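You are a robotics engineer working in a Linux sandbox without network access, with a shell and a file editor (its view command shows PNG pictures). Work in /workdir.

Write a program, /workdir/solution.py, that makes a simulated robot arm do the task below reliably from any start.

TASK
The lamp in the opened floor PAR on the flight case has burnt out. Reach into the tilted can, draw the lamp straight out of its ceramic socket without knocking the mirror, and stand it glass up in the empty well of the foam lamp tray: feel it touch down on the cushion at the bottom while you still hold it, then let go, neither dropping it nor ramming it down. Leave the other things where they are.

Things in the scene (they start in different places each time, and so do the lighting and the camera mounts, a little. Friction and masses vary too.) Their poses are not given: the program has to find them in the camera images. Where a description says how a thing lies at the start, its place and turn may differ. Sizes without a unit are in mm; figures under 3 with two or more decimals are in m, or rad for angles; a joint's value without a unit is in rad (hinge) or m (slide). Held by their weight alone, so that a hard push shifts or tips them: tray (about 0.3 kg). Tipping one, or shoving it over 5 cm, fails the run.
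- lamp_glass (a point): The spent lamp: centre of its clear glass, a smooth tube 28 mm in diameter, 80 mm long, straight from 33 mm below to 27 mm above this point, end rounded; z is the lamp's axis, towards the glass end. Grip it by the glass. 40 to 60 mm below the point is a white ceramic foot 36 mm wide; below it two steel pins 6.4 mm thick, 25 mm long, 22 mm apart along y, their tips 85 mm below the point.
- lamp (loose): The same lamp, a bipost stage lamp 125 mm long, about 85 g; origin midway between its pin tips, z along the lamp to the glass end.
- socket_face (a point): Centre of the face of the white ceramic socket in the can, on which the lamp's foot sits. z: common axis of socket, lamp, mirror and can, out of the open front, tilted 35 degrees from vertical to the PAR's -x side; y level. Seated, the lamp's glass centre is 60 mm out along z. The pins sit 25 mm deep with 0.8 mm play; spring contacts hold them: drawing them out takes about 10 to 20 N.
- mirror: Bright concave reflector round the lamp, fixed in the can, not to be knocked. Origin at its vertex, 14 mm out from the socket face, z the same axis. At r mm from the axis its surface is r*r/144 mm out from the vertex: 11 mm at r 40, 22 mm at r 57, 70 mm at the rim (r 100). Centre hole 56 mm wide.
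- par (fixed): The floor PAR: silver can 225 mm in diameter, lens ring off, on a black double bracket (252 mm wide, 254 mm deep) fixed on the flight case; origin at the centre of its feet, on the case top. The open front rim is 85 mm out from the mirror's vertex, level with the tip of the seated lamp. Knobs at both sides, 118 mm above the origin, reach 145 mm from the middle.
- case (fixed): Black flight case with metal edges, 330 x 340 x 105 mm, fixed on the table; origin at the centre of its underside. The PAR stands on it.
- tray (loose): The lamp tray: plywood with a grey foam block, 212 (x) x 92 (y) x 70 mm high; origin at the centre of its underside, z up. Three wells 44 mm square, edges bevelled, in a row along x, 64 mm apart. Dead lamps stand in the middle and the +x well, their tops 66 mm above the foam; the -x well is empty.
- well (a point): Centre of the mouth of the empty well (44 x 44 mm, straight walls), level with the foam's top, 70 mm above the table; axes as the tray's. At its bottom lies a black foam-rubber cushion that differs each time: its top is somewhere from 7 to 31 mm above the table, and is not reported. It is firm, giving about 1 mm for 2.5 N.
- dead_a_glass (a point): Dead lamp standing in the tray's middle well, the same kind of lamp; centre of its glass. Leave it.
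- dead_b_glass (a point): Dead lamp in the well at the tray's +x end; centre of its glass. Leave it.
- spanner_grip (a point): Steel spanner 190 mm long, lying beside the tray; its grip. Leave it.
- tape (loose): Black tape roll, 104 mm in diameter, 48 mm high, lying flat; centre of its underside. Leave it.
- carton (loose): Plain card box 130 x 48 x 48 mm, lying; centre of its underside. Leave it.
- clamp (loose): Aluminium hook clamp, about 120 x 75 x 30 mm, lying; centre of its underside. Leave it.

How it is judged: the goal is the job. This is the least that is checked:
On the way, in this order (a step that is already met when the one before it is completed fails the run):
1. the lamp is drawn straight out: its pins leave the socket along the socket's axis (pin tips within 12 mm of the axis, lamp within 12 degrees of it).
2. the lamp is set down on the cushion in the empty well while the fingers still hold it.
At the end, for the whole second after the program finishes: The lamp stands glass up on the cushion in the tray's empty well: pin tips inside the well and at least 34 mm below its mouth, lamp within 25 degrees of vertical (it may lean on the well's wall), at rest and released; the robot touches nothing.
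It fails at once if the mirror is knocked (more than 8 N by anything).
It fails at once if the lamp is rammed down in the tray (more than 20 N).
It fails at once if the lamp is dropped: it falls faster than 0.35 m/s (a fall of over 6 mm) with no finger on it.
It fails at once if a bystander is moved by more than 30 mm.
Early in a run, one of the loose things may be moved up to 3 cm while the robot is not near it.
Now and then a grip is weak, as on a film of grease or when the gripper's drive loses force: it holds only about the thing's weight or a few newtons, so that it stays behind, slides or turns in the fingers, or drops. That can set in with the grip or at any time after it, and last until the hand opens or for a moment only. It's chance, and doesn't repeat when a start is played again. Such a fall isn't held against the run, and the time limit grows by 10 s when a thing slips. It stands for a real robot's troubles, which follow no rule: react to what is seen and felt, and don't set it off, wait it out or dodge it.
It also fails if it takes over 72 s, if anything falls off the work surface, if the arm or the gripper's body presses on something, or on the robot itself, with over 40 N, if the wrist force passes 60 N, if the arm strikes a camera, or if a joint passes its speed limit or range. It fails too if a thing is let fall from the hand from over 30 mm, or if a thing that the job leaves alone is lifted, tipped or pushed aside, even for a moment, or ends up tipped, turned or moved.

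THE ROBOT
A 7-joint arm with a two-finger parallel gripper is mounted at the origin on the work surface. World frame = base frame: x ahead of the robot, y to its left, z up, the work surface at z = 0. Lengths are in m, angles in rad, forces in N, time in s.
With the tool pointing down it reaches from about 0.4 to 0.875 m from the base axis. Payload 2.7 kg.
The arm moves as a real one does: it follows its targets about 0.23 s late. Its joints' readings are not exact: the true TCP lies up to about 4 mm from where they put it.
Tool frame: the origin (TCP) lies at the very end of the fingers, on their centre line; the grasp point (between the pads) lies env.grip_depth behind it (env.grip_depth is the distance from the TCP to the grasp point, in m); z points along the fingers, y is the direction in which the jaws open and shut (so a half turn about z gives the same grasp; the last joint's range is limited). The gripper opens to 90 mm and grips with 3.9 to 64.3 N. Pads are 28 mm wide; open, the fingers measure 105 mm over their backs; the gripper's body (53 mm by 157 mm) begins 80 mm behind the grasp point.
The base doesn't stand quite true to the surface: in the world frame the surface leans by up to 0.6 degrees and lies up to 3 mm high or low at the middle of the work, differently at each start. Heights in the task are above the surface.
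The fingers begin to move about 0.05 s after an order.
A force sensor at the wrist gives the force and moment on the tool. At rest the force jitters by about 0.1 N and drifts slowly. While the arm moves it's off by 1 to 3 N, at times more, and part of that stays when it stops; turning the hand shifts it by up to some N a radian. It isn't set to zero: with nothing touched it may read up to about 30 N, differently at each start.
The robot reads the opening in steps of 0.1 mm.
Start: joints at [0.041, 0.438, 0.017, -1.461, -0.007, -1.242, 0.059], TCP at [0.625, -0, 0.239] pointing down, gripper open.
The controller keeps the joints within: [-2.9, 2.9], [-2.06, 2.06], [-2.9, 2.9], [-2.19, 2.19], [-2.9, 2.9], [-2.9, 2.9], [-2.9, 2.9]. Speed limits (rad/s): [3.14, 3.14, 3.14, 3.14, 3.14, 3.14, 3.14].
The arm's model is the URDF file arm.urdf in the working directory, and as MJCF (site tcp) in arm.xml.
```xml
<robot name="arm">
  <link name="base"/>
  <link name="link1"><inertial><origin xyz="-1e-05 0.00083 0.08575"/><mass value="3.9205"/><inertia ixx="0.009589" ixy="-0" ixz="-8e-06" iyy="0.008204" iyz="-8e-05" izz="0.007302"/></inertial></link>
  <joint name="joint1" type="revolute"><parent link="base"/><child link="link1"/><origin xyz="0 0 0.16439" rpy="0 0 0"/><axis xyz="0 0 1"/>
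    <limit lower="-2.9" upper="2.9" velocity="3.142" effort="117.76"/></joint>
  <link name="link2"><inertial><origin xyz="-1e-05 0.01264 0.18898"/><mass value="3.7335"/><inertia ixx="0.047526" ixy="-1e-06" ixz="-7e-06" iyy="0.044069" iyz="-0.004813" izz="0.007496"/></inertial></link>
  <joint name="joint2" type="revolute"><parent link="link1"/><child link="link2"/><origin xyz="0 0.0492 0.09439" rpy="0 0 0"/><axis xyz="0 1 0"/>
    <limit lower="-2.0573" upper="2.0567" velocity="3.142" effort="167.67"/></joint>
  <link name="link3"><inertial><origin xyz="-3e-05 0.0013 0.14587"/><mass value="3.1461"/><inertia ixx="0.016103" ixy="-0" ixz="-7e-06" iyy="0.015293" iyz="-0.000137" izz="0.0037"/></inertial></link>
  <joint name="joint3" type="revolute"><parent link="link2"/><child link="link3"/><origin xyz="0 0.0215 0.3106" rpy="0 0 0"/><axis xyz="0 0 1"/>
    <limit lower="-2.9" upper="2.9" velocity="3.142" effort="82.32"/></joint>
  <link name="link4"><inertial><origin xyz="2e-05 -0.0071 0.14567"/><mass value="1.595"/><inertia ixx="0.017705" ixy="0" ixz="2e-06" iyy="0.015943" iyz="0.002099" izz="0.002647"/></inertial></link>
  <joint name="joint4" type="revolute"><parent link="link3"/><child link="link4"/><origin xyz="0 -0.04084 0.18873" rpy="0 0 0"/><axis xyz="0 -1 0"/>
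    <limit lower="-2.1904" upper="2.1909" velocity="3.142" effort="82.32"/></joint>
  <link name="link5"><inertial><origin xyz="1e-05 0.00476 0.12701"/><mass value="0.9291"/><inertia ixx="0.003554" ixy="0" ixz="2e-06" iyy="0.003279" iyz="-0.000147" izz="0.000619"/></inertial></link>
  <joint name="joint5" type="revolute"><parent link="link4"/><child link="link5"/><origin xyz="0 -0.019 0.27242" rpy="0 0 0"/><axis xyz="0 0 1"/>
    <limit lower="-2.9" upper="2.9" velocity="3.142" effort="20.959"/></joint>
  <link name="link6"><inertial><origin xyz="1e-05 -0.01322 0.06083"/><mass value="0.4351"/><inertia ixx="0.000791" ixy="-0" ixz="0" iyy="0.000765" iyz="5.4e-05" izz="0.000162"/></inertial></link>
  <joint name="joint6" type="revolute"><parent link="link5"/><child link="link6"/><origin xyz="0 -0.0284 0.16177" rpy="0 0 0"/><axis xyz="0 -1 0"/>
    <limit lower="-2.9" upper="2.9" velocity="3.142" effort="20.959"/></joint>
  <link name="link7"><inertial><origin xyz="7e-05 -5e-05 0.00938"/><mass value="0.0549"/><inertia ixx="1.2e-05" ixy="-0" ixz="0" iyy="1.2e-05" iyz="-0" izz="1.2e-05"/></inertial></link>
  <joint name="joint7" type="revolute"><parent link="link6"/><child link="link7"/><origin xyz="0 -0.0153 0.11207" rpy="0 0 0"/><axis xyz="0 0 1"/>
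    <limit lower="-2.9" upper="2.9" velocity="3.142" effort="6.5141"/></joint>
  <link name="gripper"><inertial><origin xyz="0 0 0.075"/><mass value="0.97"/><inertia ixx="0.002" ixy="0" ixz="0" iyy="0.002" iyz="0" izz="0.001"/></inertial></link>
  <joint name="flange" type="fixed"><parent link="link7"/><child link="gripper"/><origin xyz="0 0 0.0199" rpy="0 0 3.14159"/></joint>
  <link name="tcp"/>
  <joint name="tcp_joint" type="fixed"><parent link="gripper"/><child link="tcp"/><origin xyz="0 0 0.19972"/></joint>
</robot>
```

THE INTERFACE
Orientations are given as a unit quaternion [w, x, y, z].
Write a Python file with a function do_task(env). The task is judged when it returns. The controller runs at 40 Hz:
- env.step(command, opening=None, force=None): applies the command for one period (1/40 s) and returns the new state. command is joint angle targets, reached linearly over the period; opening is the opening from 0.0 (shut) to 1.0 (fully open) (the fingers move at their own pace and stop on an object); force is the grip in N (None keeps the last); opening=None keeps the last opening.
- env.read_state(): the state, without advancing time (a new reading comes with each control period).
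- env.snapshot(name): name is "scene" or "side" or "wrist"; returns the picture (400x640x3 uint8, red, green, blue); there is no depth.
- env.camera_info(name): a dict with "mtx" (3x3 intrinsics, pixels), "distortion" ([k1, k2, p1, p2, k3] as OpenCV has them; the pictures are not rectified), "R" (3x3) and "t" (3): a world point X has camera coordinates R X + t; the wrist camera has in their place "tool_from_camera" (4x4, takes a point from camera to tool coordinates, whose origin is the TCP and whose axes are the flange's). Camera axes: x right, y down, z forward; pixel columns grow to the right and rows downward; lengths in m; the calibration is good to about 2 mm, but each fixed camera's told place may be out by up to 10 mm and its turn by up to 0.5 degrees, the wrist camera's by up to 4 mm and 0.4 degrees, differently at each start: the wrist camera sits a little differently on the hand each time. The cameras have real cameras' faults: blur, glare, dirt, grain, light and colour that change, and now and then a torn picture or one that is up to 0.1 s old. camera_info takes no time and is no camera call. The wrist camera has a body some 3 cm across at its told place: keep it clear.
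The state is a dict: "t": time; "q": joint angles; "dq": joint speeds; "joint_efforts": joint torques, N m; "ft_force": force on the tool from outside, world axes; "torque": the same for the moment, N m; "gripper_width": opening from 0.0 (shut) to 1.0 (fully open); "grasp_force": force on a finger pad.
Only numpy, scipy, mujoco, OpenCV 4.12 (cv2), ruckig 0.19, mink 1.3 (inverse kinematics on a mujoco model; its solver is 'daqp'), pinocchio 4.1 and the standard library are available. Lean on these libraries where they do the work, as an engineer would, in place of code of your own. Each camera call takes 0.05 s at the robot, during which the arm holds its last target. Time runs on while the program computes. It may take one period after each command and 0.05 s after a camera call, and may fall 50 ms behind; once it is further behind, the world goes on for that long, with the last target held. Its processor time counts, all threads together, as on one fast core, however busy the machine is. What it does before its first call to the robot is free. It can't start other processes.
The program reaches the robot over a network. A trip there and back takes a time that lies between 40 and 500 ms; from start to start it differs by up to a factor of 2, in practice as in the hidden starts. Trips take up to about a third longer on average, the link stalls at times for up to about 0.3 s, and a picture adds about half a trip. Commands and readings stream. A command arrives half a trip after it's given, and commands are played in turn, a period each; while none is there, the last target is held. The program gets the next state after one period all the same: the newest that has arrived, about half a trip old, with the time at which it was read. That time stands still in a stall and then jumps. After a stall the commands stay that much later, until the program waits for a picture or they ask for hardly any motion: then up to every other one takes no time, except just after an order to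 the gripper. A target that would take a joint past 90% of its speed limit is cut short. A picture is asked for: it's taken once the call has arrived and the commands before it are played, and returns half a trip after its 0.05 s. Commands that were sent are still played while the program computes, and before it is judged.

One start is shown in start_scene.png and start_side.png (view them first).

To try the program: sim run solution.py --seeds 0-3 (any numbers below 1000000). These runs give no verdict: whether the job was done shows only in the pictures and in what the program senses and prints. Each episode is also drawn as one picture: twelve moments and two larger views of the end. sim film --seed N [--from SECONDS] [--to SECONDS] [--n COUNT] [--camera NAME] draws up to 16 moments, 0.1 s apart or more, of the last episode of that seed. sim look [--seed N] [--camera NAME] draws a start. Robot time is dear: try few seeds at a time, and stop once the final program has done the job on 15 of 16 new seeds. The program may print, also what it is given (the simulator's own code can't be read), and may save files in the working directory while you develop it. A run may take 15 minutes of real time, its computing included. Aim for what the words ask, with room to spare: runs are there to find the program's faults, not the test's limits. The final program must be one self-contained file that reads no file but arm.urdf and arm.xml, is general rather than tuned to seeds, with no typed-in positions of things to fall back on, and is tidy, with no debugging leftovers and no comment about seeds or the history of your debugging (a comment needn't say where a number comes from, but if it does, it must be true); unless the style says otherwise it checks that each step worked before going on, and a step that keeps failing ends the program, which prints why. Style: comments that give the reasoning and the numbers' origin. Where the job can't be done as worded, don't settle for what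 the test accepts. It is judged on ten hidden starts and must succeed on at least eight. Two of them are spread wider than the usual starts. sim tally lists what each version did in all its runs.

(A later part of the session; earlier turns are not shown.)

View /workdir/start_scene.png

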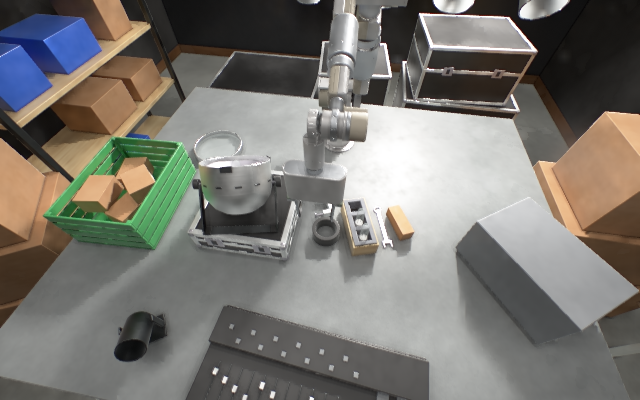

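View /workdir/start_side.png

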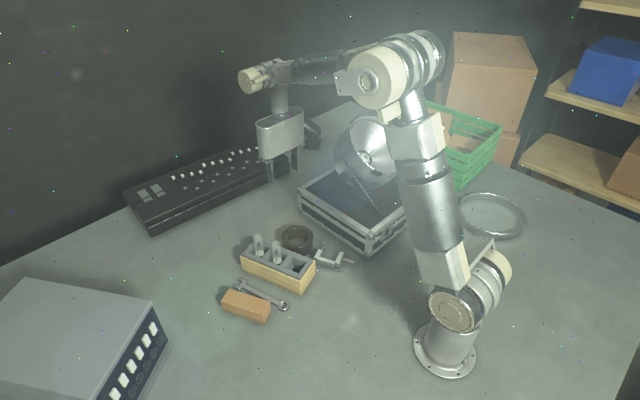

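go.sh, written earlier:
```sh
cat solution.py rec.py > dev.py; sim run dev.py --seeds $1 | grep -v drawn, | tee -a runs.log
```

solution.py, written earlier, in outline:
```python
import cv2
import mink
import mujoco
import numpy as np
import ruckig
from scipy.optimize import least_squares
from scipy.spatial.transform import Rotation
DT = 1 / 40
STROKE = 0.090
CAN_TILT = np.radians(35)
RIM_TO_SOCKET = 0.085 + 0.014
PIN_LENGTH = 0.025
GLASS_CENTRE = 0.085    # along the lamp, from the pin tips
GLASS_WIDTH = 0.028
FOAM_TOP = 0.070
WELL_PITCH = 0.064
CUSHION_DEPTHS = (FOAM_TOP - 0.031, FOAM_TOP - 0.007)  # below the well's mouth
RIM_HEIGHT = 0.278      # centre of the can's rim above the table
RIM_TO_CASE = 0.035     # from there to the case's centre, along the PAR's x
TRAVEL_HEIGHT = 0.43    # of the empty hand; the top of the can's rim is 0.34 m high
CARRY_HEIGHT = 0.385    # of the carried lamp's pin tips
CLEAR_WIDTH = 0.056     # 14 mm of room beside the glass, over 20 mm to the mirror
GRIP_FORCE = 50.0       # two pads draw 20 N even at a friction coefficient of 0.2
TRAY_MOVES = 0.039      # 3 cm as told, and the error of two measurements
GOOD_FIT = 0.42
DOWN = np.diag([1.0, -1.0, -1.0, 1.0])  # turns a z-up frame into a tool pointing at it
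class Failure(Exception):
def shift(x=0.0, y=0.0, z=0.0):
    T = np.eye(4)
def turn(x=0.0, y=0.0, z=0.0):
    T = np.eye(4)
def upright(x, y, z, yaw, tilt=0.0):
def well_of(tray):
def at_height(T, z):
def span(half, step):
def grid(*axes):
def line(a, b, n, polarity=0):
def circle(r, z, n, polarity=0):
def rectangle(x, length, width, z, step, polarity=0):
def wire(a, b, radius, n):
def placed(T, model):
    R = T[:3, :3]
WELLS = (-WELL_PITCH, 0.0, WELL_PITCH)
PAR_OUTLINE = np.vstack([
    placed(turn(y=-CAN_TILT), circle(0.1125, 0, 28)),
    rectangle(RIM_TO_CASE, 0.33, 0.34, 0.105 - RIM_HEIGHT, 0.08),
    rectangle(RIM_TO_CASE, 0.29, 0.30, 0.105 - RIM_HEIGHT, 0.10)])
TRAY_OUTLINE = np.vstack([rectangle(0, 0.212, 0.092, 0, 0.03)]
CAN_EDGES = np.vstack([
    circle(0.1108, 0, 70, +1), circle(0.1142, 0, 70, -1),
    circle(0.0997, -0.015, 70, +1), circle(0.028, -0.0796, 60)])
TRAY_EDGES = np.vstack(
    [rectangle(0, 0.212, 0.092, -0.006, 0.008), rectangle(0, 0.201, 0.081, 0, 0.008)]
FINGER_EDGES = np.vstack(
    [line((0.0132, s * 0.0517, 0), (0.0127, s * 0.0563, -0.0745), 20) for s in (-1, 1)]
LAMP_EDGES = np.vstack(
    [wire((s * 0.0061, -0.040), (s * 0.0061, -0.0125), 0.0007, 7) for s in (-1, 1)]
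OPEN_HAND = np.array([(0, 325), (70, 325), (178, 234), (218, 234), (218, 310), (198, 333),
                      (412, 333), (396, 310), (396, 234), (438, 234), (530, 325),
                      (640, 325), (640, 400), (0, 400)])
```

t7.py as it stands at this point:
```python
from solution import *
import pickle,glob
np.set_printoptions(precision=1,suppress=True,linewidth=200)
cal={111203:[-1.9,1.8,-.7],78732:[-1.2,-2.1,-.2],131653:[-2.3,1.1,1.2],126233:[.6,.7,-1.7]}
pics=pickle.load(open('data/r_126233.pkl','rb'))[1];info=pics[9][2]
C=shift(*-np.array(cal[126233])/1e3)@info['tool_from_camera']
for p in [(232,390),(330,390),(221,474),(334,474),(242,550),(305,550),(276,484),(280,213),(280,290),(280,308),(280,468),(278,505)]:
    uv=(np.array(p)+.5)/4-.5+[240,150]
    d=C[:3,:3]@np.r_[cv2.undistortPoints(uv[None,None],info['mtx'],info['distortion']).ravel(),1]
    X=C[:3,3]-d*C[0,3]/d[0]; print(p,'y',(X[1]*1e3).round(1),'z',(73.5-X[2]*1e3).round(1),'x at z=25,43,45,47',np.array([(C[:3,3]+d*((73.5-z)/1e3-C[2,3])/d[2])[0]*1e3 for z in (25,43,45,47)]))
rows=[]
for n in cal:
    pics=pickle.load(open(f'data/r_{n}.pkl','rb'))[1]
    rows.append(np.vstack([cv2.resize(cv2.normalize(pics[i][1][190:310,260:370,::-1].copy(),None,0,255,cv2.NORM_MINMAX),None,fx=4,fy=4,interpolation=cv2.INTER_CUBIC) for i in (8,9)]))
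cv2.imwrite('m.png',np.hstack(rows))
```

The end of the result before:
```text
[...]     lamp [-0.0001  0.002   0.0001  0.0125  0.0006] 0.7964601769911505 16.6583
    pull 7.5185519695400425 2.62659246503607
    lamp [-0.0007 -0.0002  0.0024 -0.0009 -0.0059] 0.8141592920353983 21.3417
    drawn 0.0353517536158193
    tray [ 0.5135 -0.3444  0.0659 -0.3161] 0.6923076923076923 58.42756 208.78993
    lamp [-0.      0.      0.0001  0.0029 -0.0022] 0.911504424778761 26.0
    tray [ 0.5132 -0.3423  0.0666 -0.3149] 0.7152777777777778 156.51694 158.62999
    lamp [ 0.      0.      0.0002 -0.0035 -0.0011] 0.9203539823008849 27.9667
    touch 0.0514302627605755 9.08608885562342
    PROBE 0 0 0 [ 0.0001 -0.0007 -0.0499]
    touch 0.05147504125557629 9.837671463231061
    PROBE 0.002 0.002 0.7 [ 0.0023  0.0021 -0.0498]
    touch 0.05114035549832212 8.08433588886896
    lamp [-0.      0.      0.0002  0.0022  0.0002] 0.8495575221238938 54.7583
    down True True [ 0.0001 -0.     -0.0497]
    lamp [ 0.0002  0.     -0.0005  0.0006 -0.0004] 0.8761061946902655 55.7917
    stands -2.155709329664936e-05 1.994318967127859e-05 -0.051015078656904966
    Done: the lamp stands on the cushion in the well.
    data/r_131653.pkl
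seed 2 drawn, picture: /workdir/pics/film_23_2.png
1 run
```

```bash
cd /workdir; cat > t11.py <<'E'
from solution import *
import pickle,glob,time
np.set_printoptions(precision=3,suppress=True,linewidth=200)
pics=pickle.load(open('data/turned.pkl','rb'))[1];r=[]
J=Job.__new__(Job);J.holding=lambda:True;J.meant=shift(z=-.0115)@DOWN
for f in sorted(glob.glob('data/true_*')):
    i=int(f[10:-4]);true,J.camera=pickle.load(open(f,'rb'));v=View(pics[i][1],pics[i][2]);t=time.process_time()
    L=J.see_lamp(v,J.meant)
    im=cv2.resize(v.image[...,::-1].astype(np.uint8),None,fx=2.5,fy=2.5)
    if L is not None:
        E=np.linalg.inv(true)@L;print('ERR foot',((E@shift(z=-.06))[:3,3]+[0,0,.06])*1e3,cv2.Rodrigues(E[:3,:3])[0].ravel(),time.process_time()-t)
        v.seen_from(J.camera)
        for p in v.project(placed(L,LAMP_EDGES)[:,:3]): cv2.circle(im,tuple((p*2.5+1).astype(int).tolist()),1,(0,0,255),-1)
    r.append(im[440:900,650:930])
cv2.imwrite('m.png',np.hstack(r))
E
python3 t11.py
```

View /workdir/m.png

```bash
cd /workdir; sh go.sh 10-15 | cut -c1-110
```

```text
Traceback (most recent call last):
  File "/workdir/t11.py", line 8, in <module>
    L=J.see_lamp(v,J.meant)
  File "/workdir/solution.py", line 554, in see_lamp
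    print('lamp', x, quality, self.arm.state['t']) #DEV
                              ^^^^^^^^
AttributeError: 'Job' object has no attribute 'arm'. Did you mean: 'aim'?
```

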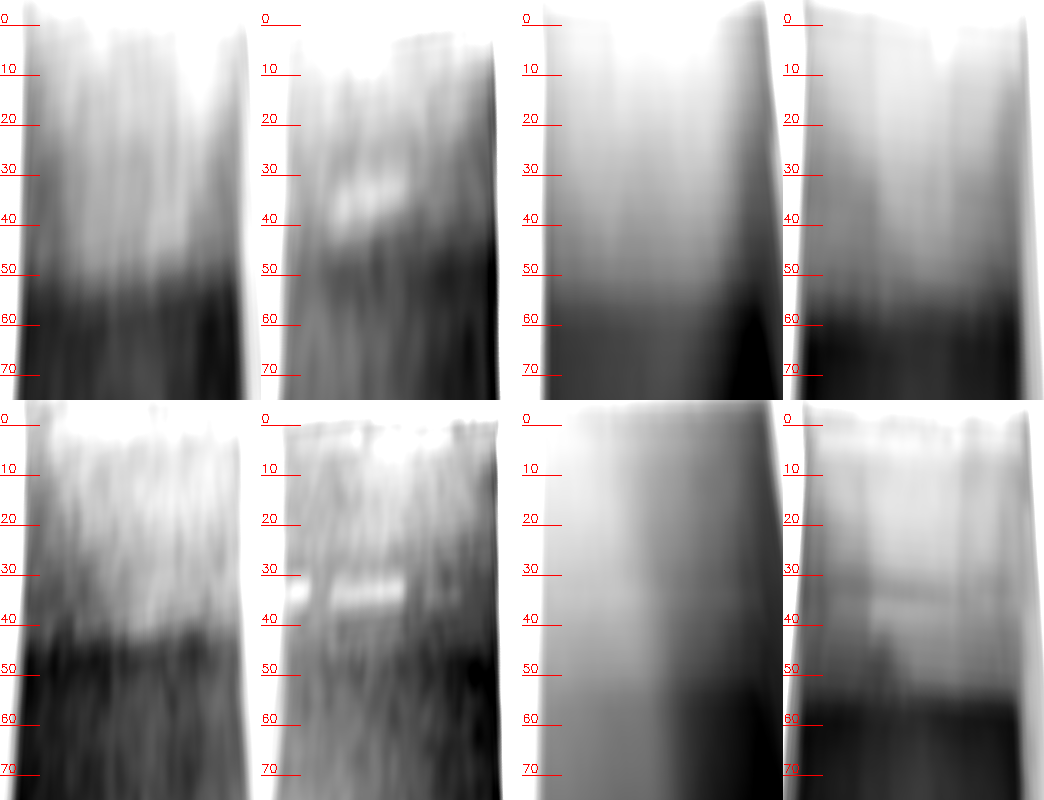

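```text
seed 10: ran (41.01 s, 3.03 s of it while the program computed)
  peaks (forces smoothed over 0.04 s; joint_speed as a share of its limit): {'wrist_N': 6.39, 'joint_speed': 0
  printed:
    tray [ 0.5423 -0.2491  0.0703  0.2379] 0.6818181818181818 19.686314 233.90268
    tray [ 0.542  -0.249   0.0681  0.2389] 0.608 21.4378 239.98518
    can [ 0.579   0.2441  0.2805 -0.0342  0.6136] 0.7660550458715596 12.825
    cal [-0.0019 -0.0021  0.0027] 0.8780487804878049
    can [ 0.5787  0.2423  0.2836 -0.0367  0.6126] 0.656641604010025 14.65
    lamp [-0.0003  0.0012  0.0015  0.0015  0.0004] 0.9026548672566371 17.5833
    pull 6.973978539947854 2.47881636610364
    lamp [-0.0007 -0.0001  0.0027  0.0037  0.0012] 0.9203539823008849 22.25
    drawn 0.035611935596437674
    tray [ 0.5466 -0.25    0.0686  0.2383] 0.7098445595854922 15.637348 218.78064
    lamp [-0.0001  0.     -0.0003  0.0058 -0.    ] 0.8938053097345132 26.9167
    tray [ 0.5477 -0.2493  0.0698  0.2383] 0.6666666666666666 167.38515 241.06232
    lamp [ 0.      0.      0.0002 -0.0062 -0.0014] 0.8938053097345132 28.95
    touch 0.047458972791104816 4.575627352797397
    lamp [-0.      0.      0.0003 -0.0034  0.0013] 0.8407079646017699 36.6083
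    down True True [ 0.0006  0.0004 -0.0465]
    lamp [ 0.0005  0.0008 -0.0013 -0.0033  0.0028] 0.8584070796460177 37.725
    stands 0.0004423774786789755 0.0004507674249528617 -0.04778451807815328
    Done: the lamp stands on the cushion in the well.
    data/r_105944.pkl
seed 11: stopped at 14.42 s: the arm or the gripper's body pressed on something with over 40 N (arm forearm on
  peaks (forces smoothed over 0.04 s; joint_speed as a share of its limit): {'wrist_N': 3.59, 'joint_speed': 0
  printed:
    tray [ 0.4984 -0.2827  0.0666 -0.2631] 0.7342657342657343 67.44706 240.3562
    tray [ 0.4996 -0.281   0.0645 -0.2618] 0.692 47.21202 232.55493
    can [ 0.4008  0.1725  0.2725 -0.0676  0.6134] 0.7089201877934272 12.5167
    data/r_127034.pkl
seed 12: ran (42.29 s, 3.27 s of it while the program computed)
  peaks (forces smoothed over 0.04 s; joint_speed as a share of its limit): {'wrist_N': 8.98, 'joint_speed': 0
  printed:
    tray [ 0.5431  0.2372  0.0705 -0.2748] 0.6888111888111889 1.2219473 120.885895
    tray [ 0.5434  0.2371  0.0705 -0.2734] 0.752 0.56228954 119.59956
    can [ 0.4394 -0.1888  0.2849 -0.2777  0.6167] 0.7083333333333334 11.5
    cal [ 0.0015  0.0001 -0.0022] 0.8323170731707317
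    can [ 0.4395 -0.1882  0.2834 -0.2892  0.6181] 0.5516372795969773 13.675
    lamp [-0.0001  0.001   0.0002  0.0032  0.0206] 0.8407079646017699 16.8333
    pull 7.6737394981211215 6.676721808868143
    lamp [ 0.0001 -0.0001 -0.0008 -0.0036  0.0105] 0.8584070796460177 21.425
    drawn 0.030933494933237785
    tray [ 0.5422  0.2377  0.0706 -0.2734] 0.7772020725388601 0.1937446 110.30849
    lamp [-0.0002 -0.     -0.0009  0.0059 -0.0003] 0.8584070796460177 25.7167
    tray [ 0.5415  0.2387  0.0701 -0.2738] 0.6778523489932886 88.82041 143.20593
    lamp [-0.0001 -0.     -0.0001 -0.0072  0.0011] 0.8938053097345132 27.5583
    touch 0.05928944250530407 4.061961372135327
    lamp [-0.0001 -0.     -0.0003  0.0067  0.0021] 0.8230088495575221 38.3
    down True True [-0.0004  0.0004 -0.0588]
    lamp [-0.0003  0.0018  0.0006  0.0012 -0.0032] 0.7610619469026548 39.2167
    stands -0.00045281249801784455 0.0005410804213353719 -0.05837046176749011
    Done: the lamp stands on the cushion in the well.
    data/r_152506.pkl
seed 13: ran (45.58 s, 4.04 s of it while the program computed)
  peaks (forces smoothed over 0.04 s; joint_speed as a share of its limit): {'wrist_N': 7.1, 'joint_speed': 0.
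  printed:
    tray [ 0.482   0.2559  0.0713 -0.3541] 0.7377622377622378 9.638568 227.74927
    tray [ 0.4816  0.2578  0.0715 -0.3508] 0.732 7.5457206 220.41266
    can [ 0.4376 -0.2119  0.2815 -0.2542  0.613 ] 0.8035714285714286 12.6667
    cal [ 0.0005  0.0026 -0.0017] 0.8963414634146342
    can [ 0.4384 -0.209   0.2802 -0.2577  0.6116] 0.5533498759305211 14.675
    lamp [ 0.0004  0.0007 -0.0021  0.0239 -0.0228] 0.26548672566371684 17.75
      leant [ 0.0037 -0.0008 -0.0012  0.0379 -0.0052] 0.4247787610619469
      searched [-0.0012  0.0025  0.0009  0.0012  0.0075] 0.9203539823008849
    pull 7.45001470443945 3.189881851646193
    lamp [-0.0003 -0.0001  0.0016 -0.0016  0.0015] 0.8495575221238938 24.25
    drawn 0.03463217993030865
    tray [ 0.4821  0.2608  0.0707 -0.3508] 0.7202072538860104 5.1967144 211.31265
    lamp [ 0.     -0.     -0.0002  0.0063  0.0008] 0.8938053097345132 28.7917
    tray [ 0.4813  0.2627  0.0706 -0.3472] 0.7162162162162162 177.85637 187.52005
    lamp [ 0.0001 -0.      0.0002 -0.0053 -0.0003] 0.9026548672566371 31.1167
    touch 0.05726458956621914 4.433549334150575
    lamp [ 0.0001  0.      0.0004  0.0074 -0.0015] 0.7876106194690266 41.4083
    down True True [-0.0002 -0.0003 -0.0562]
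    lamp [-0.     -0.0002  0.0008 -0.0095 -0.0047] 0.831858407079646 42.5167
    stands -0.00012872674671510082 -0.00016794313358894084 -0.05552088824758605
    Done: the lamp stands on the cushion in the well.
    data/r_96616.pkl
seed 14: ran (41.62 s, 2.93 s of it while the program computed)
  peaks (forces smoothed over 0.04 s; joint_speed as a share of its limit): {'wrist_N': 7.77, 'joint_speed': 0
  printed:
    tray [0.532  0.1484 0.0687 0.1464] 0.7377622377622378 40.83753 227.37999
    tray [0.5323 0.1484 0.0678 0.1483] 0.732 52.42001 236.51404
    can [ 0.5986 -0.2053  0.2802  0.1473  0.6146] 0.8009259259259259 10.9167
    cal [-0.0014  0.0014 -0.0001] 0.8445121951219512
    can [ 0.5994 -0.2037  0.2816  0.152   0.6188] 0.6700251889168766 12.5667
    lamp [-0.     -0.0004  0.0002 -0.0005  0.0004] 0.8938053097345132 15.6167
    pull 7.827162948475679 2.901239297812051
    lamp [-0.0001 -0.0001  0.001  -0.0003  0.0018] 0.7876106194690266 20.0
    drawn 0.03390362310722815
    tray [0.5336 0.1503 0.0677 0.1498] 0.7305699481865285 31.002523 230.51654
    lamp [ 0.     -0.     -0.0003  0.0066  0.001 ] 0.9026548672566371 24.1583
    tray [0.5338 0.1512 0.0687 0.1507] 0.7094594594594594 162.77383 245.35025
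    lamp [ 0.0001  0.      0.0002 -0.0036 -0.0005] 0.8938053097345132 26.2417
    touch 0.06325255681138917 3.721817488355342
    lamp [ 0.0001  0.      0.0001 -0.0009  0.0001] 0.7876106194690266 37.6917
    down True True [ 0.0003  0.0004 -0.0626]
    lamp [-0.      0.0013  0.0005  0.0021 -0.0042] 0.8053097345132744 38.65
    stands -0.000336240864679907 0.000671618317154402 -0.06233661451093819
    Done: the lamp stands on the cushion in the well.
    data/r_108711.pkl
seed 15: ran (42.03 s, 3.02 s of it while the program computed)
  peaks (forces smoothed over 0.04 s; joint_speed as a share of its limit): {'wrist_N': 7.1, 'joint_speed': 0.
  printed:
    tray [ 0.6436 -0.2974  0.0676 -0.1124] 0.7377622377622378 41.293755 245.62215
    tray [ 0.6454 -0.2966  0.0667 -0.1103] 0.7745901639344263 37.67027 247.07378
    can [ 0.5981  0.2591  0.2829 -0.0761  0.6135] 0.8607594936708861 11.8417
    cal [ 0.0006 -0.0031 -0.0023] 0.8414634146341463
    can [ 0.5983  0.2559  0.2813 -0.0708  0.6154] 0.7159904534606205 13.55
    lamp [-0.0003  0.0007  0.001   0.0051  0.0022] 0.8849557522123894 16.6083
    pull 7.046479481176156 2.4134526814070387
    lamp [-0.0007 -0.      0.0022  0.0085  0.0011] 0.8407079646017699 21.5917
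    drawn 0.03490888460636701
    tray [ 0.6449 -0.3     0.0649 -0.1093] 0.7333333333333333 35.96572 235.49301
    lamp [-0.0001 -0.     -0.0001  0.0025  0.0024] 0.8849557522123894 26.1083
    tray [ 0.6462 -0.299   0.065  -0.1089] 0.75 155.45082 247.3302
    lamp [-0.      0.      0.0001 -0.006  -0.0008] 0.9203539823008849 28.075
    touch 0.05686269769189922 3.973939945091999
    lamp [0.     0.     0.0001 0.0017 0.0002] 0.8849557522123894 38.1083
    down True True [-0.0003 -0.0006 -0.0559]
    lamp [-0.0002 -0.0015  0.0006  0.0039  0.0048] 0.8761061946902655 39.0917
    stands -0.0003886017765065946 -0.0007062643433624364 -0.055478685212979634
    Done: the lamp stands on the cushion in the well.
    data/r_86704.pkl
6 run
```

```bash
cd /workdir; grep 'seed 11' runs.log; python3 -c "
import pickle,numpy as np
np.set_printoptions(precision=2,suppress=True,linewidth=200)
for n,a,b in ((127034,10,15),(152506,11,23),(96616,12,24)):
  print(n)
  for q,o,f,s in pickle.load(open(f'data/r_{n}.pkl','rb'))[0][::10 if n==127034 else 40]:
    if a<s['t']<b: print(s['t'],q,s['q'])
"; sim film --seed 11 --from 11.5 --to 14.4 --n 4 --camera side; sed -i 's/^J=Job.__new__(Job);/J=Job.__new__(Job);J.arm=type("A",(),{"state":{"t":0}});/' t11.py; python3 t11.py; cp $(ls -t pics/part* | head -1) m2.png
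```

View /workdir/m2.png

View /workdir/m.png

```text
seed 11: stopped at 14.42 s: the arm or the gripper's body pressed on something with over 40 N (arm forearm on par_c29) (14.42 s, 2.87 s of it while the program computed)
127034
10.075 [-0.3  -0.18  0.07 -1.74  0.03 -1.38 -0.02] [-0.46  0.09  0.01 -1.49  0.   -1.53 -0.19]
10.3167 [-0.17 -0.4   0.21 -1.93  0.02 -1.26  0.2 ] [-0.37 -0.08  0.04 -1.64  0.02 -1.44 -0.09]
10.5667 [-0.06 -0.55  0.41 -2.05 -0.   -1.15  0.48] [-0.24 -0.3   0.14 -1.84  0.02 -1.32  0.1 ]
10.825 [ 0.01 -0.61  0.58 -2.11 -0.05 -1.08  0.7 ] [-0.12 -0.48  0.32 -1.99  0.01 -1.2   0.36]
11.075 [-0.22 -0.72  0.71 -2.15  0.15 -1.04  0.54] [-0.03 -0.58  0.51 -2.07 -0.03 -1.12  0.6 ]
11.3167 [-0.53 -0.89  0.76 -2.15  0.45 -1.1   0.21] [-0.09 -0.65  0.64 -2.13  0.03 -1.06  0.63]
11.575 [-0.54 -0.89  0.76 -2.15  0.46 -1.1   0.21] [-0.4  -0.82  0.74 -2.14  0.32 -1.07  0.34]
11.8167 [-0.54 -0.89  0.76 -2.15  0.46 -1.1   0.21] [-0.52 -0.88  0.76 -2.15  0.43 -1.09  0.23]
12.0667 [-0.54 -0.89  0.76 -2.15  0.46 -1.1   0.21] [-0.54 -0.89  0.76 -2.15  0.45 -1.1   0.21]
12.8083 [-0.54 -0.89  0.76 -2.15  0.46 -1.1   0.2 ] [-0.54 -0.89  0.76 -2.15  0.46 -1.1   0.21]
13.0667 [-0.83 -1.06  0.75 -2.15  0.73 -1.23 -0.1 ] [-0.54 -0.89  0.76 -2.15  0.46 -1.1   0.2 ]
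13.3083 [-1.21 -1.29  0.65 -2.15  1.01 -1.53 -0.44] [-0.7  -0.98  0.77 -2.15  0.61 -1.17  0.03]
13.5667 [-1.59 -1.48  0.48 -2.15  1.2  -1.9  -0.67] [-1.05 -1.19  0.71 -2.15  0.9  -1.41 -0.3 ]
13.8083 [-1.97 -1.62  0.26 -2.15  1.35 -2.29 -0.81] [-1.42 -1.4   0.57 -2.15  1.12 -1.73 -0.56]
14.0667 [-2.2  -1.68  0.1  -2.15  1.45 -2.54 -0.86] [-1.8  -1.56  0.37 -2.15  1.29 -2.12 -0.75]
14.3083 [-2.21 -1.68  0.1  -2.15  1.45 -2.54 -0.86] [-2.1  -1.66  0.18 -2.15  1.41 -2.43 -0.83]
152506
11.7833 [ 0.16 -0.42 -0.48 -2.02  0.   -0.91 -0.34] [ 0.18 -0.42 -0.49 -2.02 -0.01 -0.91 -0.33]
12.7833 [ 0.44 -0.3  -0.6  -2.15 -0.34 -0.65  0.29] [ 0.32 -0.3  -0.52 -2.15 -0.26 -0.66  0.18]
14.0917 [ 0.49 -0.26 -0.66 -2.15 -0.34 -0.61  0.3 ] [ 0.44 -0.3  -0.6  -2.15 -0.34 -0.65  0.29]
15.0833 [ 0.68 -0.1  -0.9  -2.15 -0.23 -0.46  0.22] [ 0.59 -0.17 -0.79 -2.15 -0.29 -0.52  0.27]
16.0917 [ 0.44  0.05 -0.77 -2.15  0.16 -0.34 -0.16] [ 0.49  0.05 -0.81 -2.15  0.13 -0.34 -0.13]
17.25 [ 0.58  0.03 -0.87 -2.15  0.07 -0.35 -0.06] [ 0.48  0.05 -0.79 -2.15  0.13 -0.34 -0.13]
18.2583 [ 0.58  0.03 -0.87 -2.15  0.07 -0.35 -0.06] [ 0.58  0.03 -0.87 -2.15  0.07 -0.35 -0.06]
19.25 [ 0.66  0.02 -0.94 -2.15  0.02 -0.36 -0.01] [ 0.58  0.03 -0.88 -2.15  0.07 -0.35 -0.05]
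20.25 [ 0.74 -0.07 -0.96 -2.15 -0.2  -0.43  0.2 ] [ 0.84 -0.04 -1.06 -2.15 -0.15 -0.4   0.18]
21.425 [ 0.67 -0.11 -0.88 -2.15 -0.24 -0.46  0.23] [ 0.67 -0.11 -0.88 -2.15 -0.24 -0.46  0.23]
22.425 [ 0.29 -0.18 -0.5  -1.79 -0.13 -1.19  0.1 ] [ 0.38 -0.39 -0.48 -2.1  -0.37 -0.85  0.34]
96616
13.075 [ 0.27 -0.42 -0.62 -2.   -0.04 -0.91 -0.34] [ 0.33 -0.45 -0.65 -1.99 -0.08 -0.93 -0.32]
14.075 [-0.06 -0.24 -0.33 -2.15  0.01 -0.61 -0.16] [-0.05 -0.24 -0.34 -2.15  0.01 -0.62 -0.16]
15.4917 [ 0.25 -0.18 -0.57 -2.15 -0.09 -0.53 -0.03] [ 0.11 -0.2  -0.46 -2.15 -0.04 -0.56 -0.08]
16.4917 [ 0.09 -0.02 -0.5  -2.15  0.2  -0.41 -0.31] [ 0.18 -0.07 -0.56 -2.15  0.08 -0.45 -0.19]
17.75 [ 0.01  0.03 -0.44 -2.15  0.29 -0.38 -0.41] [ 0.01  0.03 -0.44 -2.15  0.29 -0.38 -0.41]
19.575 [ 0.08  0.01 -0.49 -2.15  0.23 -0.39 -0.34] [ 0.08  0.01 -0.49 -2.15  0.24 -0.39 -0.34]
20.575 [ 0.08  0.01 -0.49 -2.15  0.23 -0.39 -0.34] [ 0.08  0.01 -0.49 -2.15  0.23 -0.39 -0.34]
21.5083 [ 0.1  -0.   -0.5  -2.15  0.21 -0.4  -0.32] [ 0.08  0.   -0.49 -2.15  0.23 -0.39 -0.34]
22.5833 [ 0.19 -0.06 -0.57 -2.15  0.1  -0.43 -0.21] [ 0.14 -0.02 -0.53 -2.15  0.17 -0.41 -0.28]
23.5667 [ 0.23 -0.08 -0.59 -2.15  0.05 -0.45 -0.15] [ 0.22 -0.08 -0.59 -2.15  0.06 -0.45 -0.16]
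picture: /workdir/pics/part_1_11.png
lamp [ 0.001 -0.    -0.004 -0.003 -0.008] 0.7345132743362832 0
ERR foot [ 1.067 -0.547  7.901] [-0.008 -0.003  0.   ] 0.021960042999999985
lamp [-0.    -0.     0.     0.033  0.005] 0.30973451327433627 0
  searched [-0.003 -0.    -0.034 -0.023 -0.002] 0.911504424778761
ERR foot [-1.391 -0.359 -5.57 ] [-0.003 -0.023  0.   ] 0.8082604039999999
lamp [ 0.     0.    -0.003  0.029 -0.003] 0.6991150442477876 0
ERR foot [ 8.043 -0.037  2.592] [-0.003 -0.121 -0.   ] 0.01720205599999991
lamp [ 0.     0.    -0.001 -0.006  0.002] 0.2831858407079646 0
  searched [-0.012  0.001 -0.036  0.315 -0.003] 0.5486725663716814
ERR foot [  3.33    0.973 -27.786] [-0.002 -0.035 -0.   ] 0.7855397389999998
lamp [ 0.    -0.001 -0.001 -0.006  0.018] 0.2743362831858407 0
  searched [-0.012  0.004 -0.028  0.226 -0.006] 0.5132743362831859
ERR foot [ 23.719   4.285 -12.121] [-0.006 -0.323 -0.002] 0.7954935430000001
lamp [-0.    -0.     0.     0.005  0.001] 0.336283185840708 0
  searched [ 0.    -0.    -0.023 -0.131 -0.002] 0.8495575221238938
ERR foot [-1.995 -0.485 -2.768] [-0.002 -0.011 -0.   ] 0.7855199679999996
```

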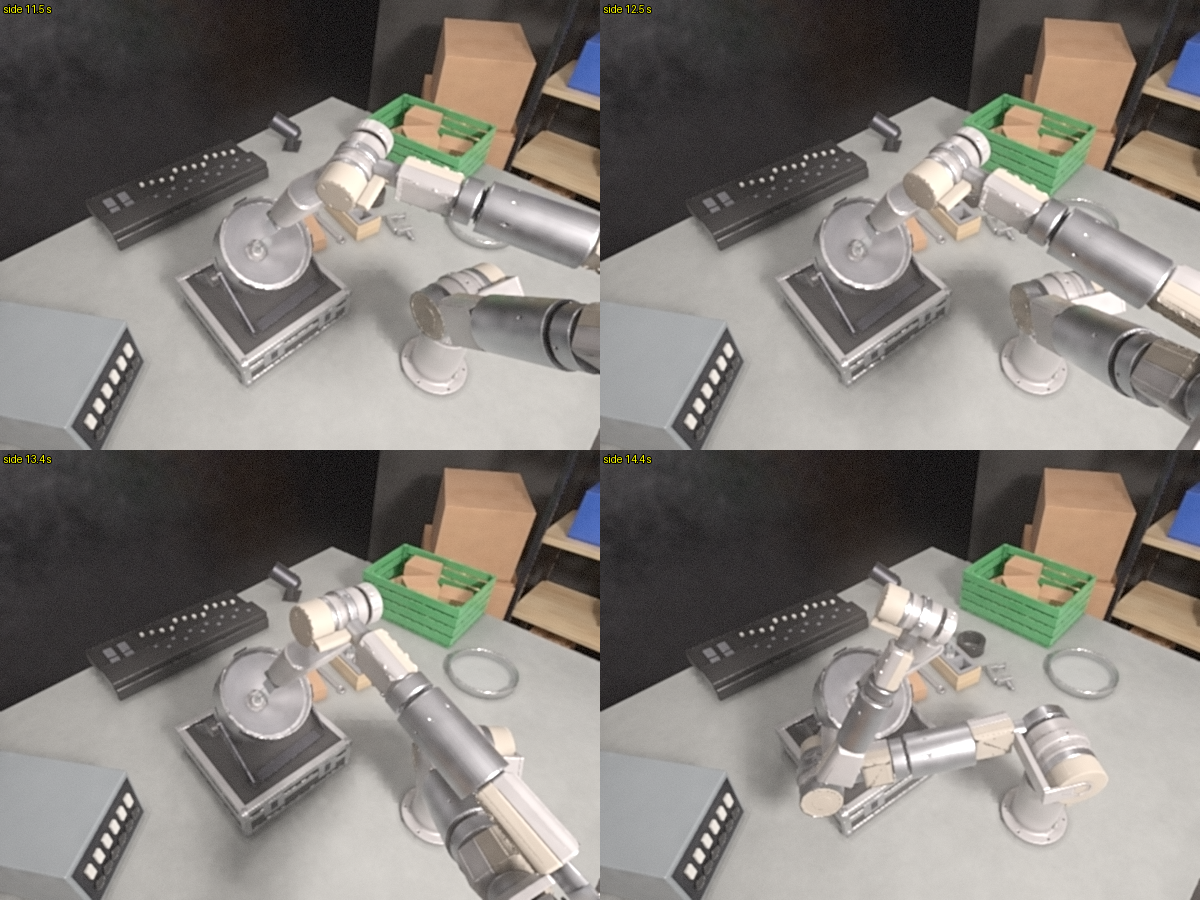

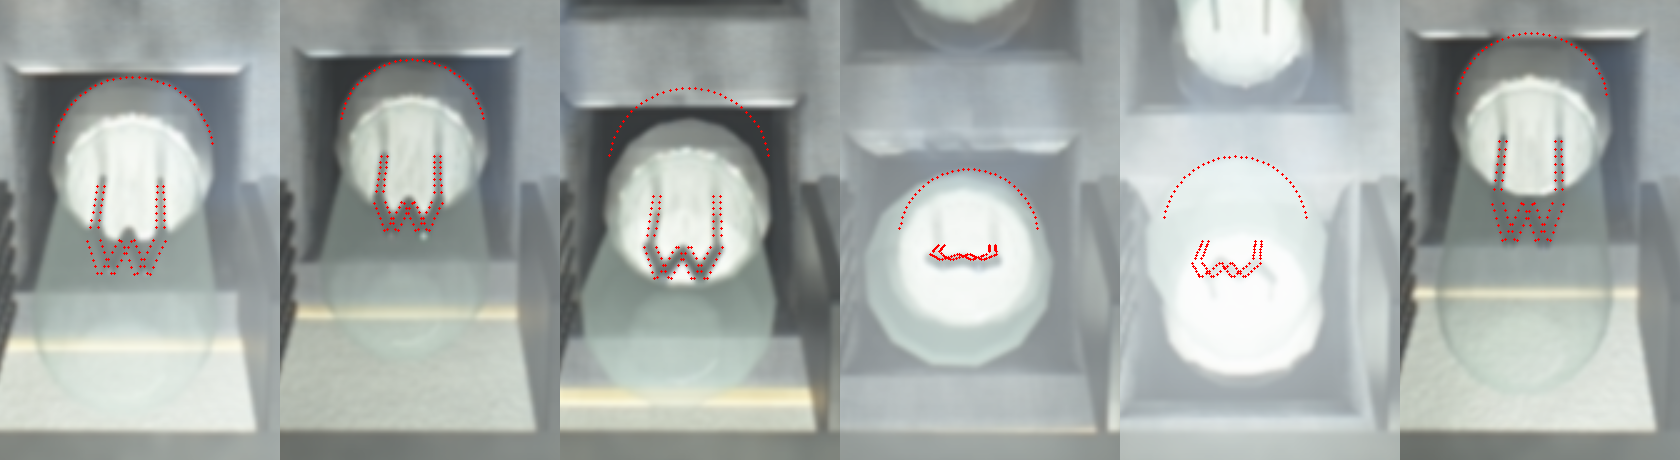

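```bash
cd /workdir; cat > t12.py <<'E'
from solution import *
import pickle,glob,io,contextlib
np.set_printoptions(precision=2,suppress=True,linewidth=200)
S=[]
for f in sorted(glob.glob('data/r_*')):
    pics=pickle.load(open(f,'rb'))[1]
    if len(pics)<10: continue
    J=Job.__new__(Job);J.camera=pics[2][2]['tool_from_camera']
    with contextlib.redirect_stdout(io.StringIO()): J.calibrate_camera([View(p[1],p[2]) for p in pics[2:6]])
    S+=[(p[1],p[2],J.camera) for p in pics[7:13] if p[0]=='wrist' and abs(p[3]['gripper_width']-.3)<.03]
pickle.dump(S,open('data/held.pkl','wb'))
acc=0;zs=np.arange(-.046,-.031,.002);rs=np.arange(.009,.0181,.0005)
for im,info,C in S:
    v=View(im,info).seen_from(np.linalg.inv(shift(z=-.0115)@DOWN)@C);fr=lambda x,y,z,a,b:shift(x,y,z)@turn(b,a)
    x,q=refine([v],LAMP_EDGES,fr,np.zeros(5),(.001,.002,.002,.02,.03),(5,3,2,2))
    def sc(r,z,pol):
        m=placed(fr(*x),circle(r,z,48,pol));e,n,ok,_=v.nearest_edges(m,2);return (ok&(abs(((v.project(m[:,:3])-e)*n).sum(1))<1)).mean()
    acc=acc+np.array([[[sc(r,z,p) for r in rs] for z in zs] for p in (-1,1)])/len(S)
print(len(S),rs*1e3,zs*1e3,acc,sep='\n')
E
python3 t12.py
```

```text
53
[ 9.   9.5 10.  10.5 11.  11.5 12.  12.5 13.  13.5 14.  14.5 15.  15.5 16.  16.5 17.  17.5 18. ]
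[-46. -44. -42. -40. -38. -36. -34. -32.]
[[[0.2  0.2  0.26 0.31 0.23 0.18 0.23 0.37 0.46 0.4  0.29 0.21 0.19 0.22 0.27 0.36 0.34 0.23 0.17]
  [0.19 0.22 0.26 0.31 0.27 0.19 0.21 0.37 0.45 0.43 0.33 0.2  0.18 0.3  0.38 0.32 0.21 0.17 0.19]
  [0.15 0.2  0.29 0.28 0.24 0.27 0.37 0.34 0.26 0.31 0.42 0.38 0.3  0.3  0.24 0.2  0.19 0.2  0.2 ]
  [0.14 0.15 0.3  0.29 0.2  0.42 0.45 0.22 0.15 0.25 0.51 0.55 0.33 0.18 0.17 0.2  0.2  0.21 0.17]
  [0.13 0.19 0.29 0.29 0.27 0.36 0.39 0.27 0.23 0.27 0.36 0.49 0.4  0.21 0.17 0.16 0.17 0.18 0.18]
  [0.13 0.24 0.31 0.26 0.27 0.24 0.3  0.44 0.34 0.24 0.21 0.31 0.42 0.34 0.21 0.11 0.12 0.16 0.19]
  [0.19 0.24 0.25 0.25 0.26 0.25 0.24 0.39 0.45 0.28 0.17 0.15 0.34 0.4  0.26 0.13 0.1  0.15 0.18]
  [0.16 0.21 0.23 0.29 0.33 0.22 0.15 0.27 0.48 0.4  0.14 0.09 0.19 0.36 0.33 0.2  0.15 0.14 0.16]]

 [[0.23 0.21 0.19 0.3  0.34 0.29 0.26 0.19 0.14 0.11 0.13 0.17 0.16 0.12 0.1  0.08 0.09 0.1  0.14]
  [0.14 0.23 0.23 0.21 0.36 0.43 0.28 0.14 0.12 0.17 0.19 0.14 0.1  0.09 0.07 0.07 0.09 0.13 0.19]
  [0.11 0.13 0.26 0.38 0.31 0.29 0.29 0.2  0.21 0.25 0.16 0.07 0.06 0.08 0.08 0.1  0.13 0.17 0.17]
  [0.11 0.11 0.25 0.44 0.33 0.09 0.2  0.37 0.31 0.21 0.13 0.07 0.06 0.07 0.11 0.16 0.16 0.14 0.14]
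  [0.13 0.17 0.22 0.3  0.32 0.21 0.11 0.29 0.37 0.23 0.14 0.1  0.08 0.09 0.14 0.17 0.14 0.13 0.15]
  [0.17 0.18 0.17 0.18 0.29 0.29 0.17 0.1  0.25 0.36 0.22 0.14 0.12 0.11 0.13 0.14 0.15 0.14 0.14]
  [0.15 0.18 0.17 0.17 0.2  0.23 0.24 0.12 0.04 0.31 0.44 0.2  0.14 0.13 0.11 0.13 0.16 0.16 0.13]
  [0.17 0.18 0.16 0.14 0.16 0.18 0.19 0.17 0.12 0.12 0.4  0.43 0.17 0.12 0.11 0.13 0.15 0.15 0.15]]]
```

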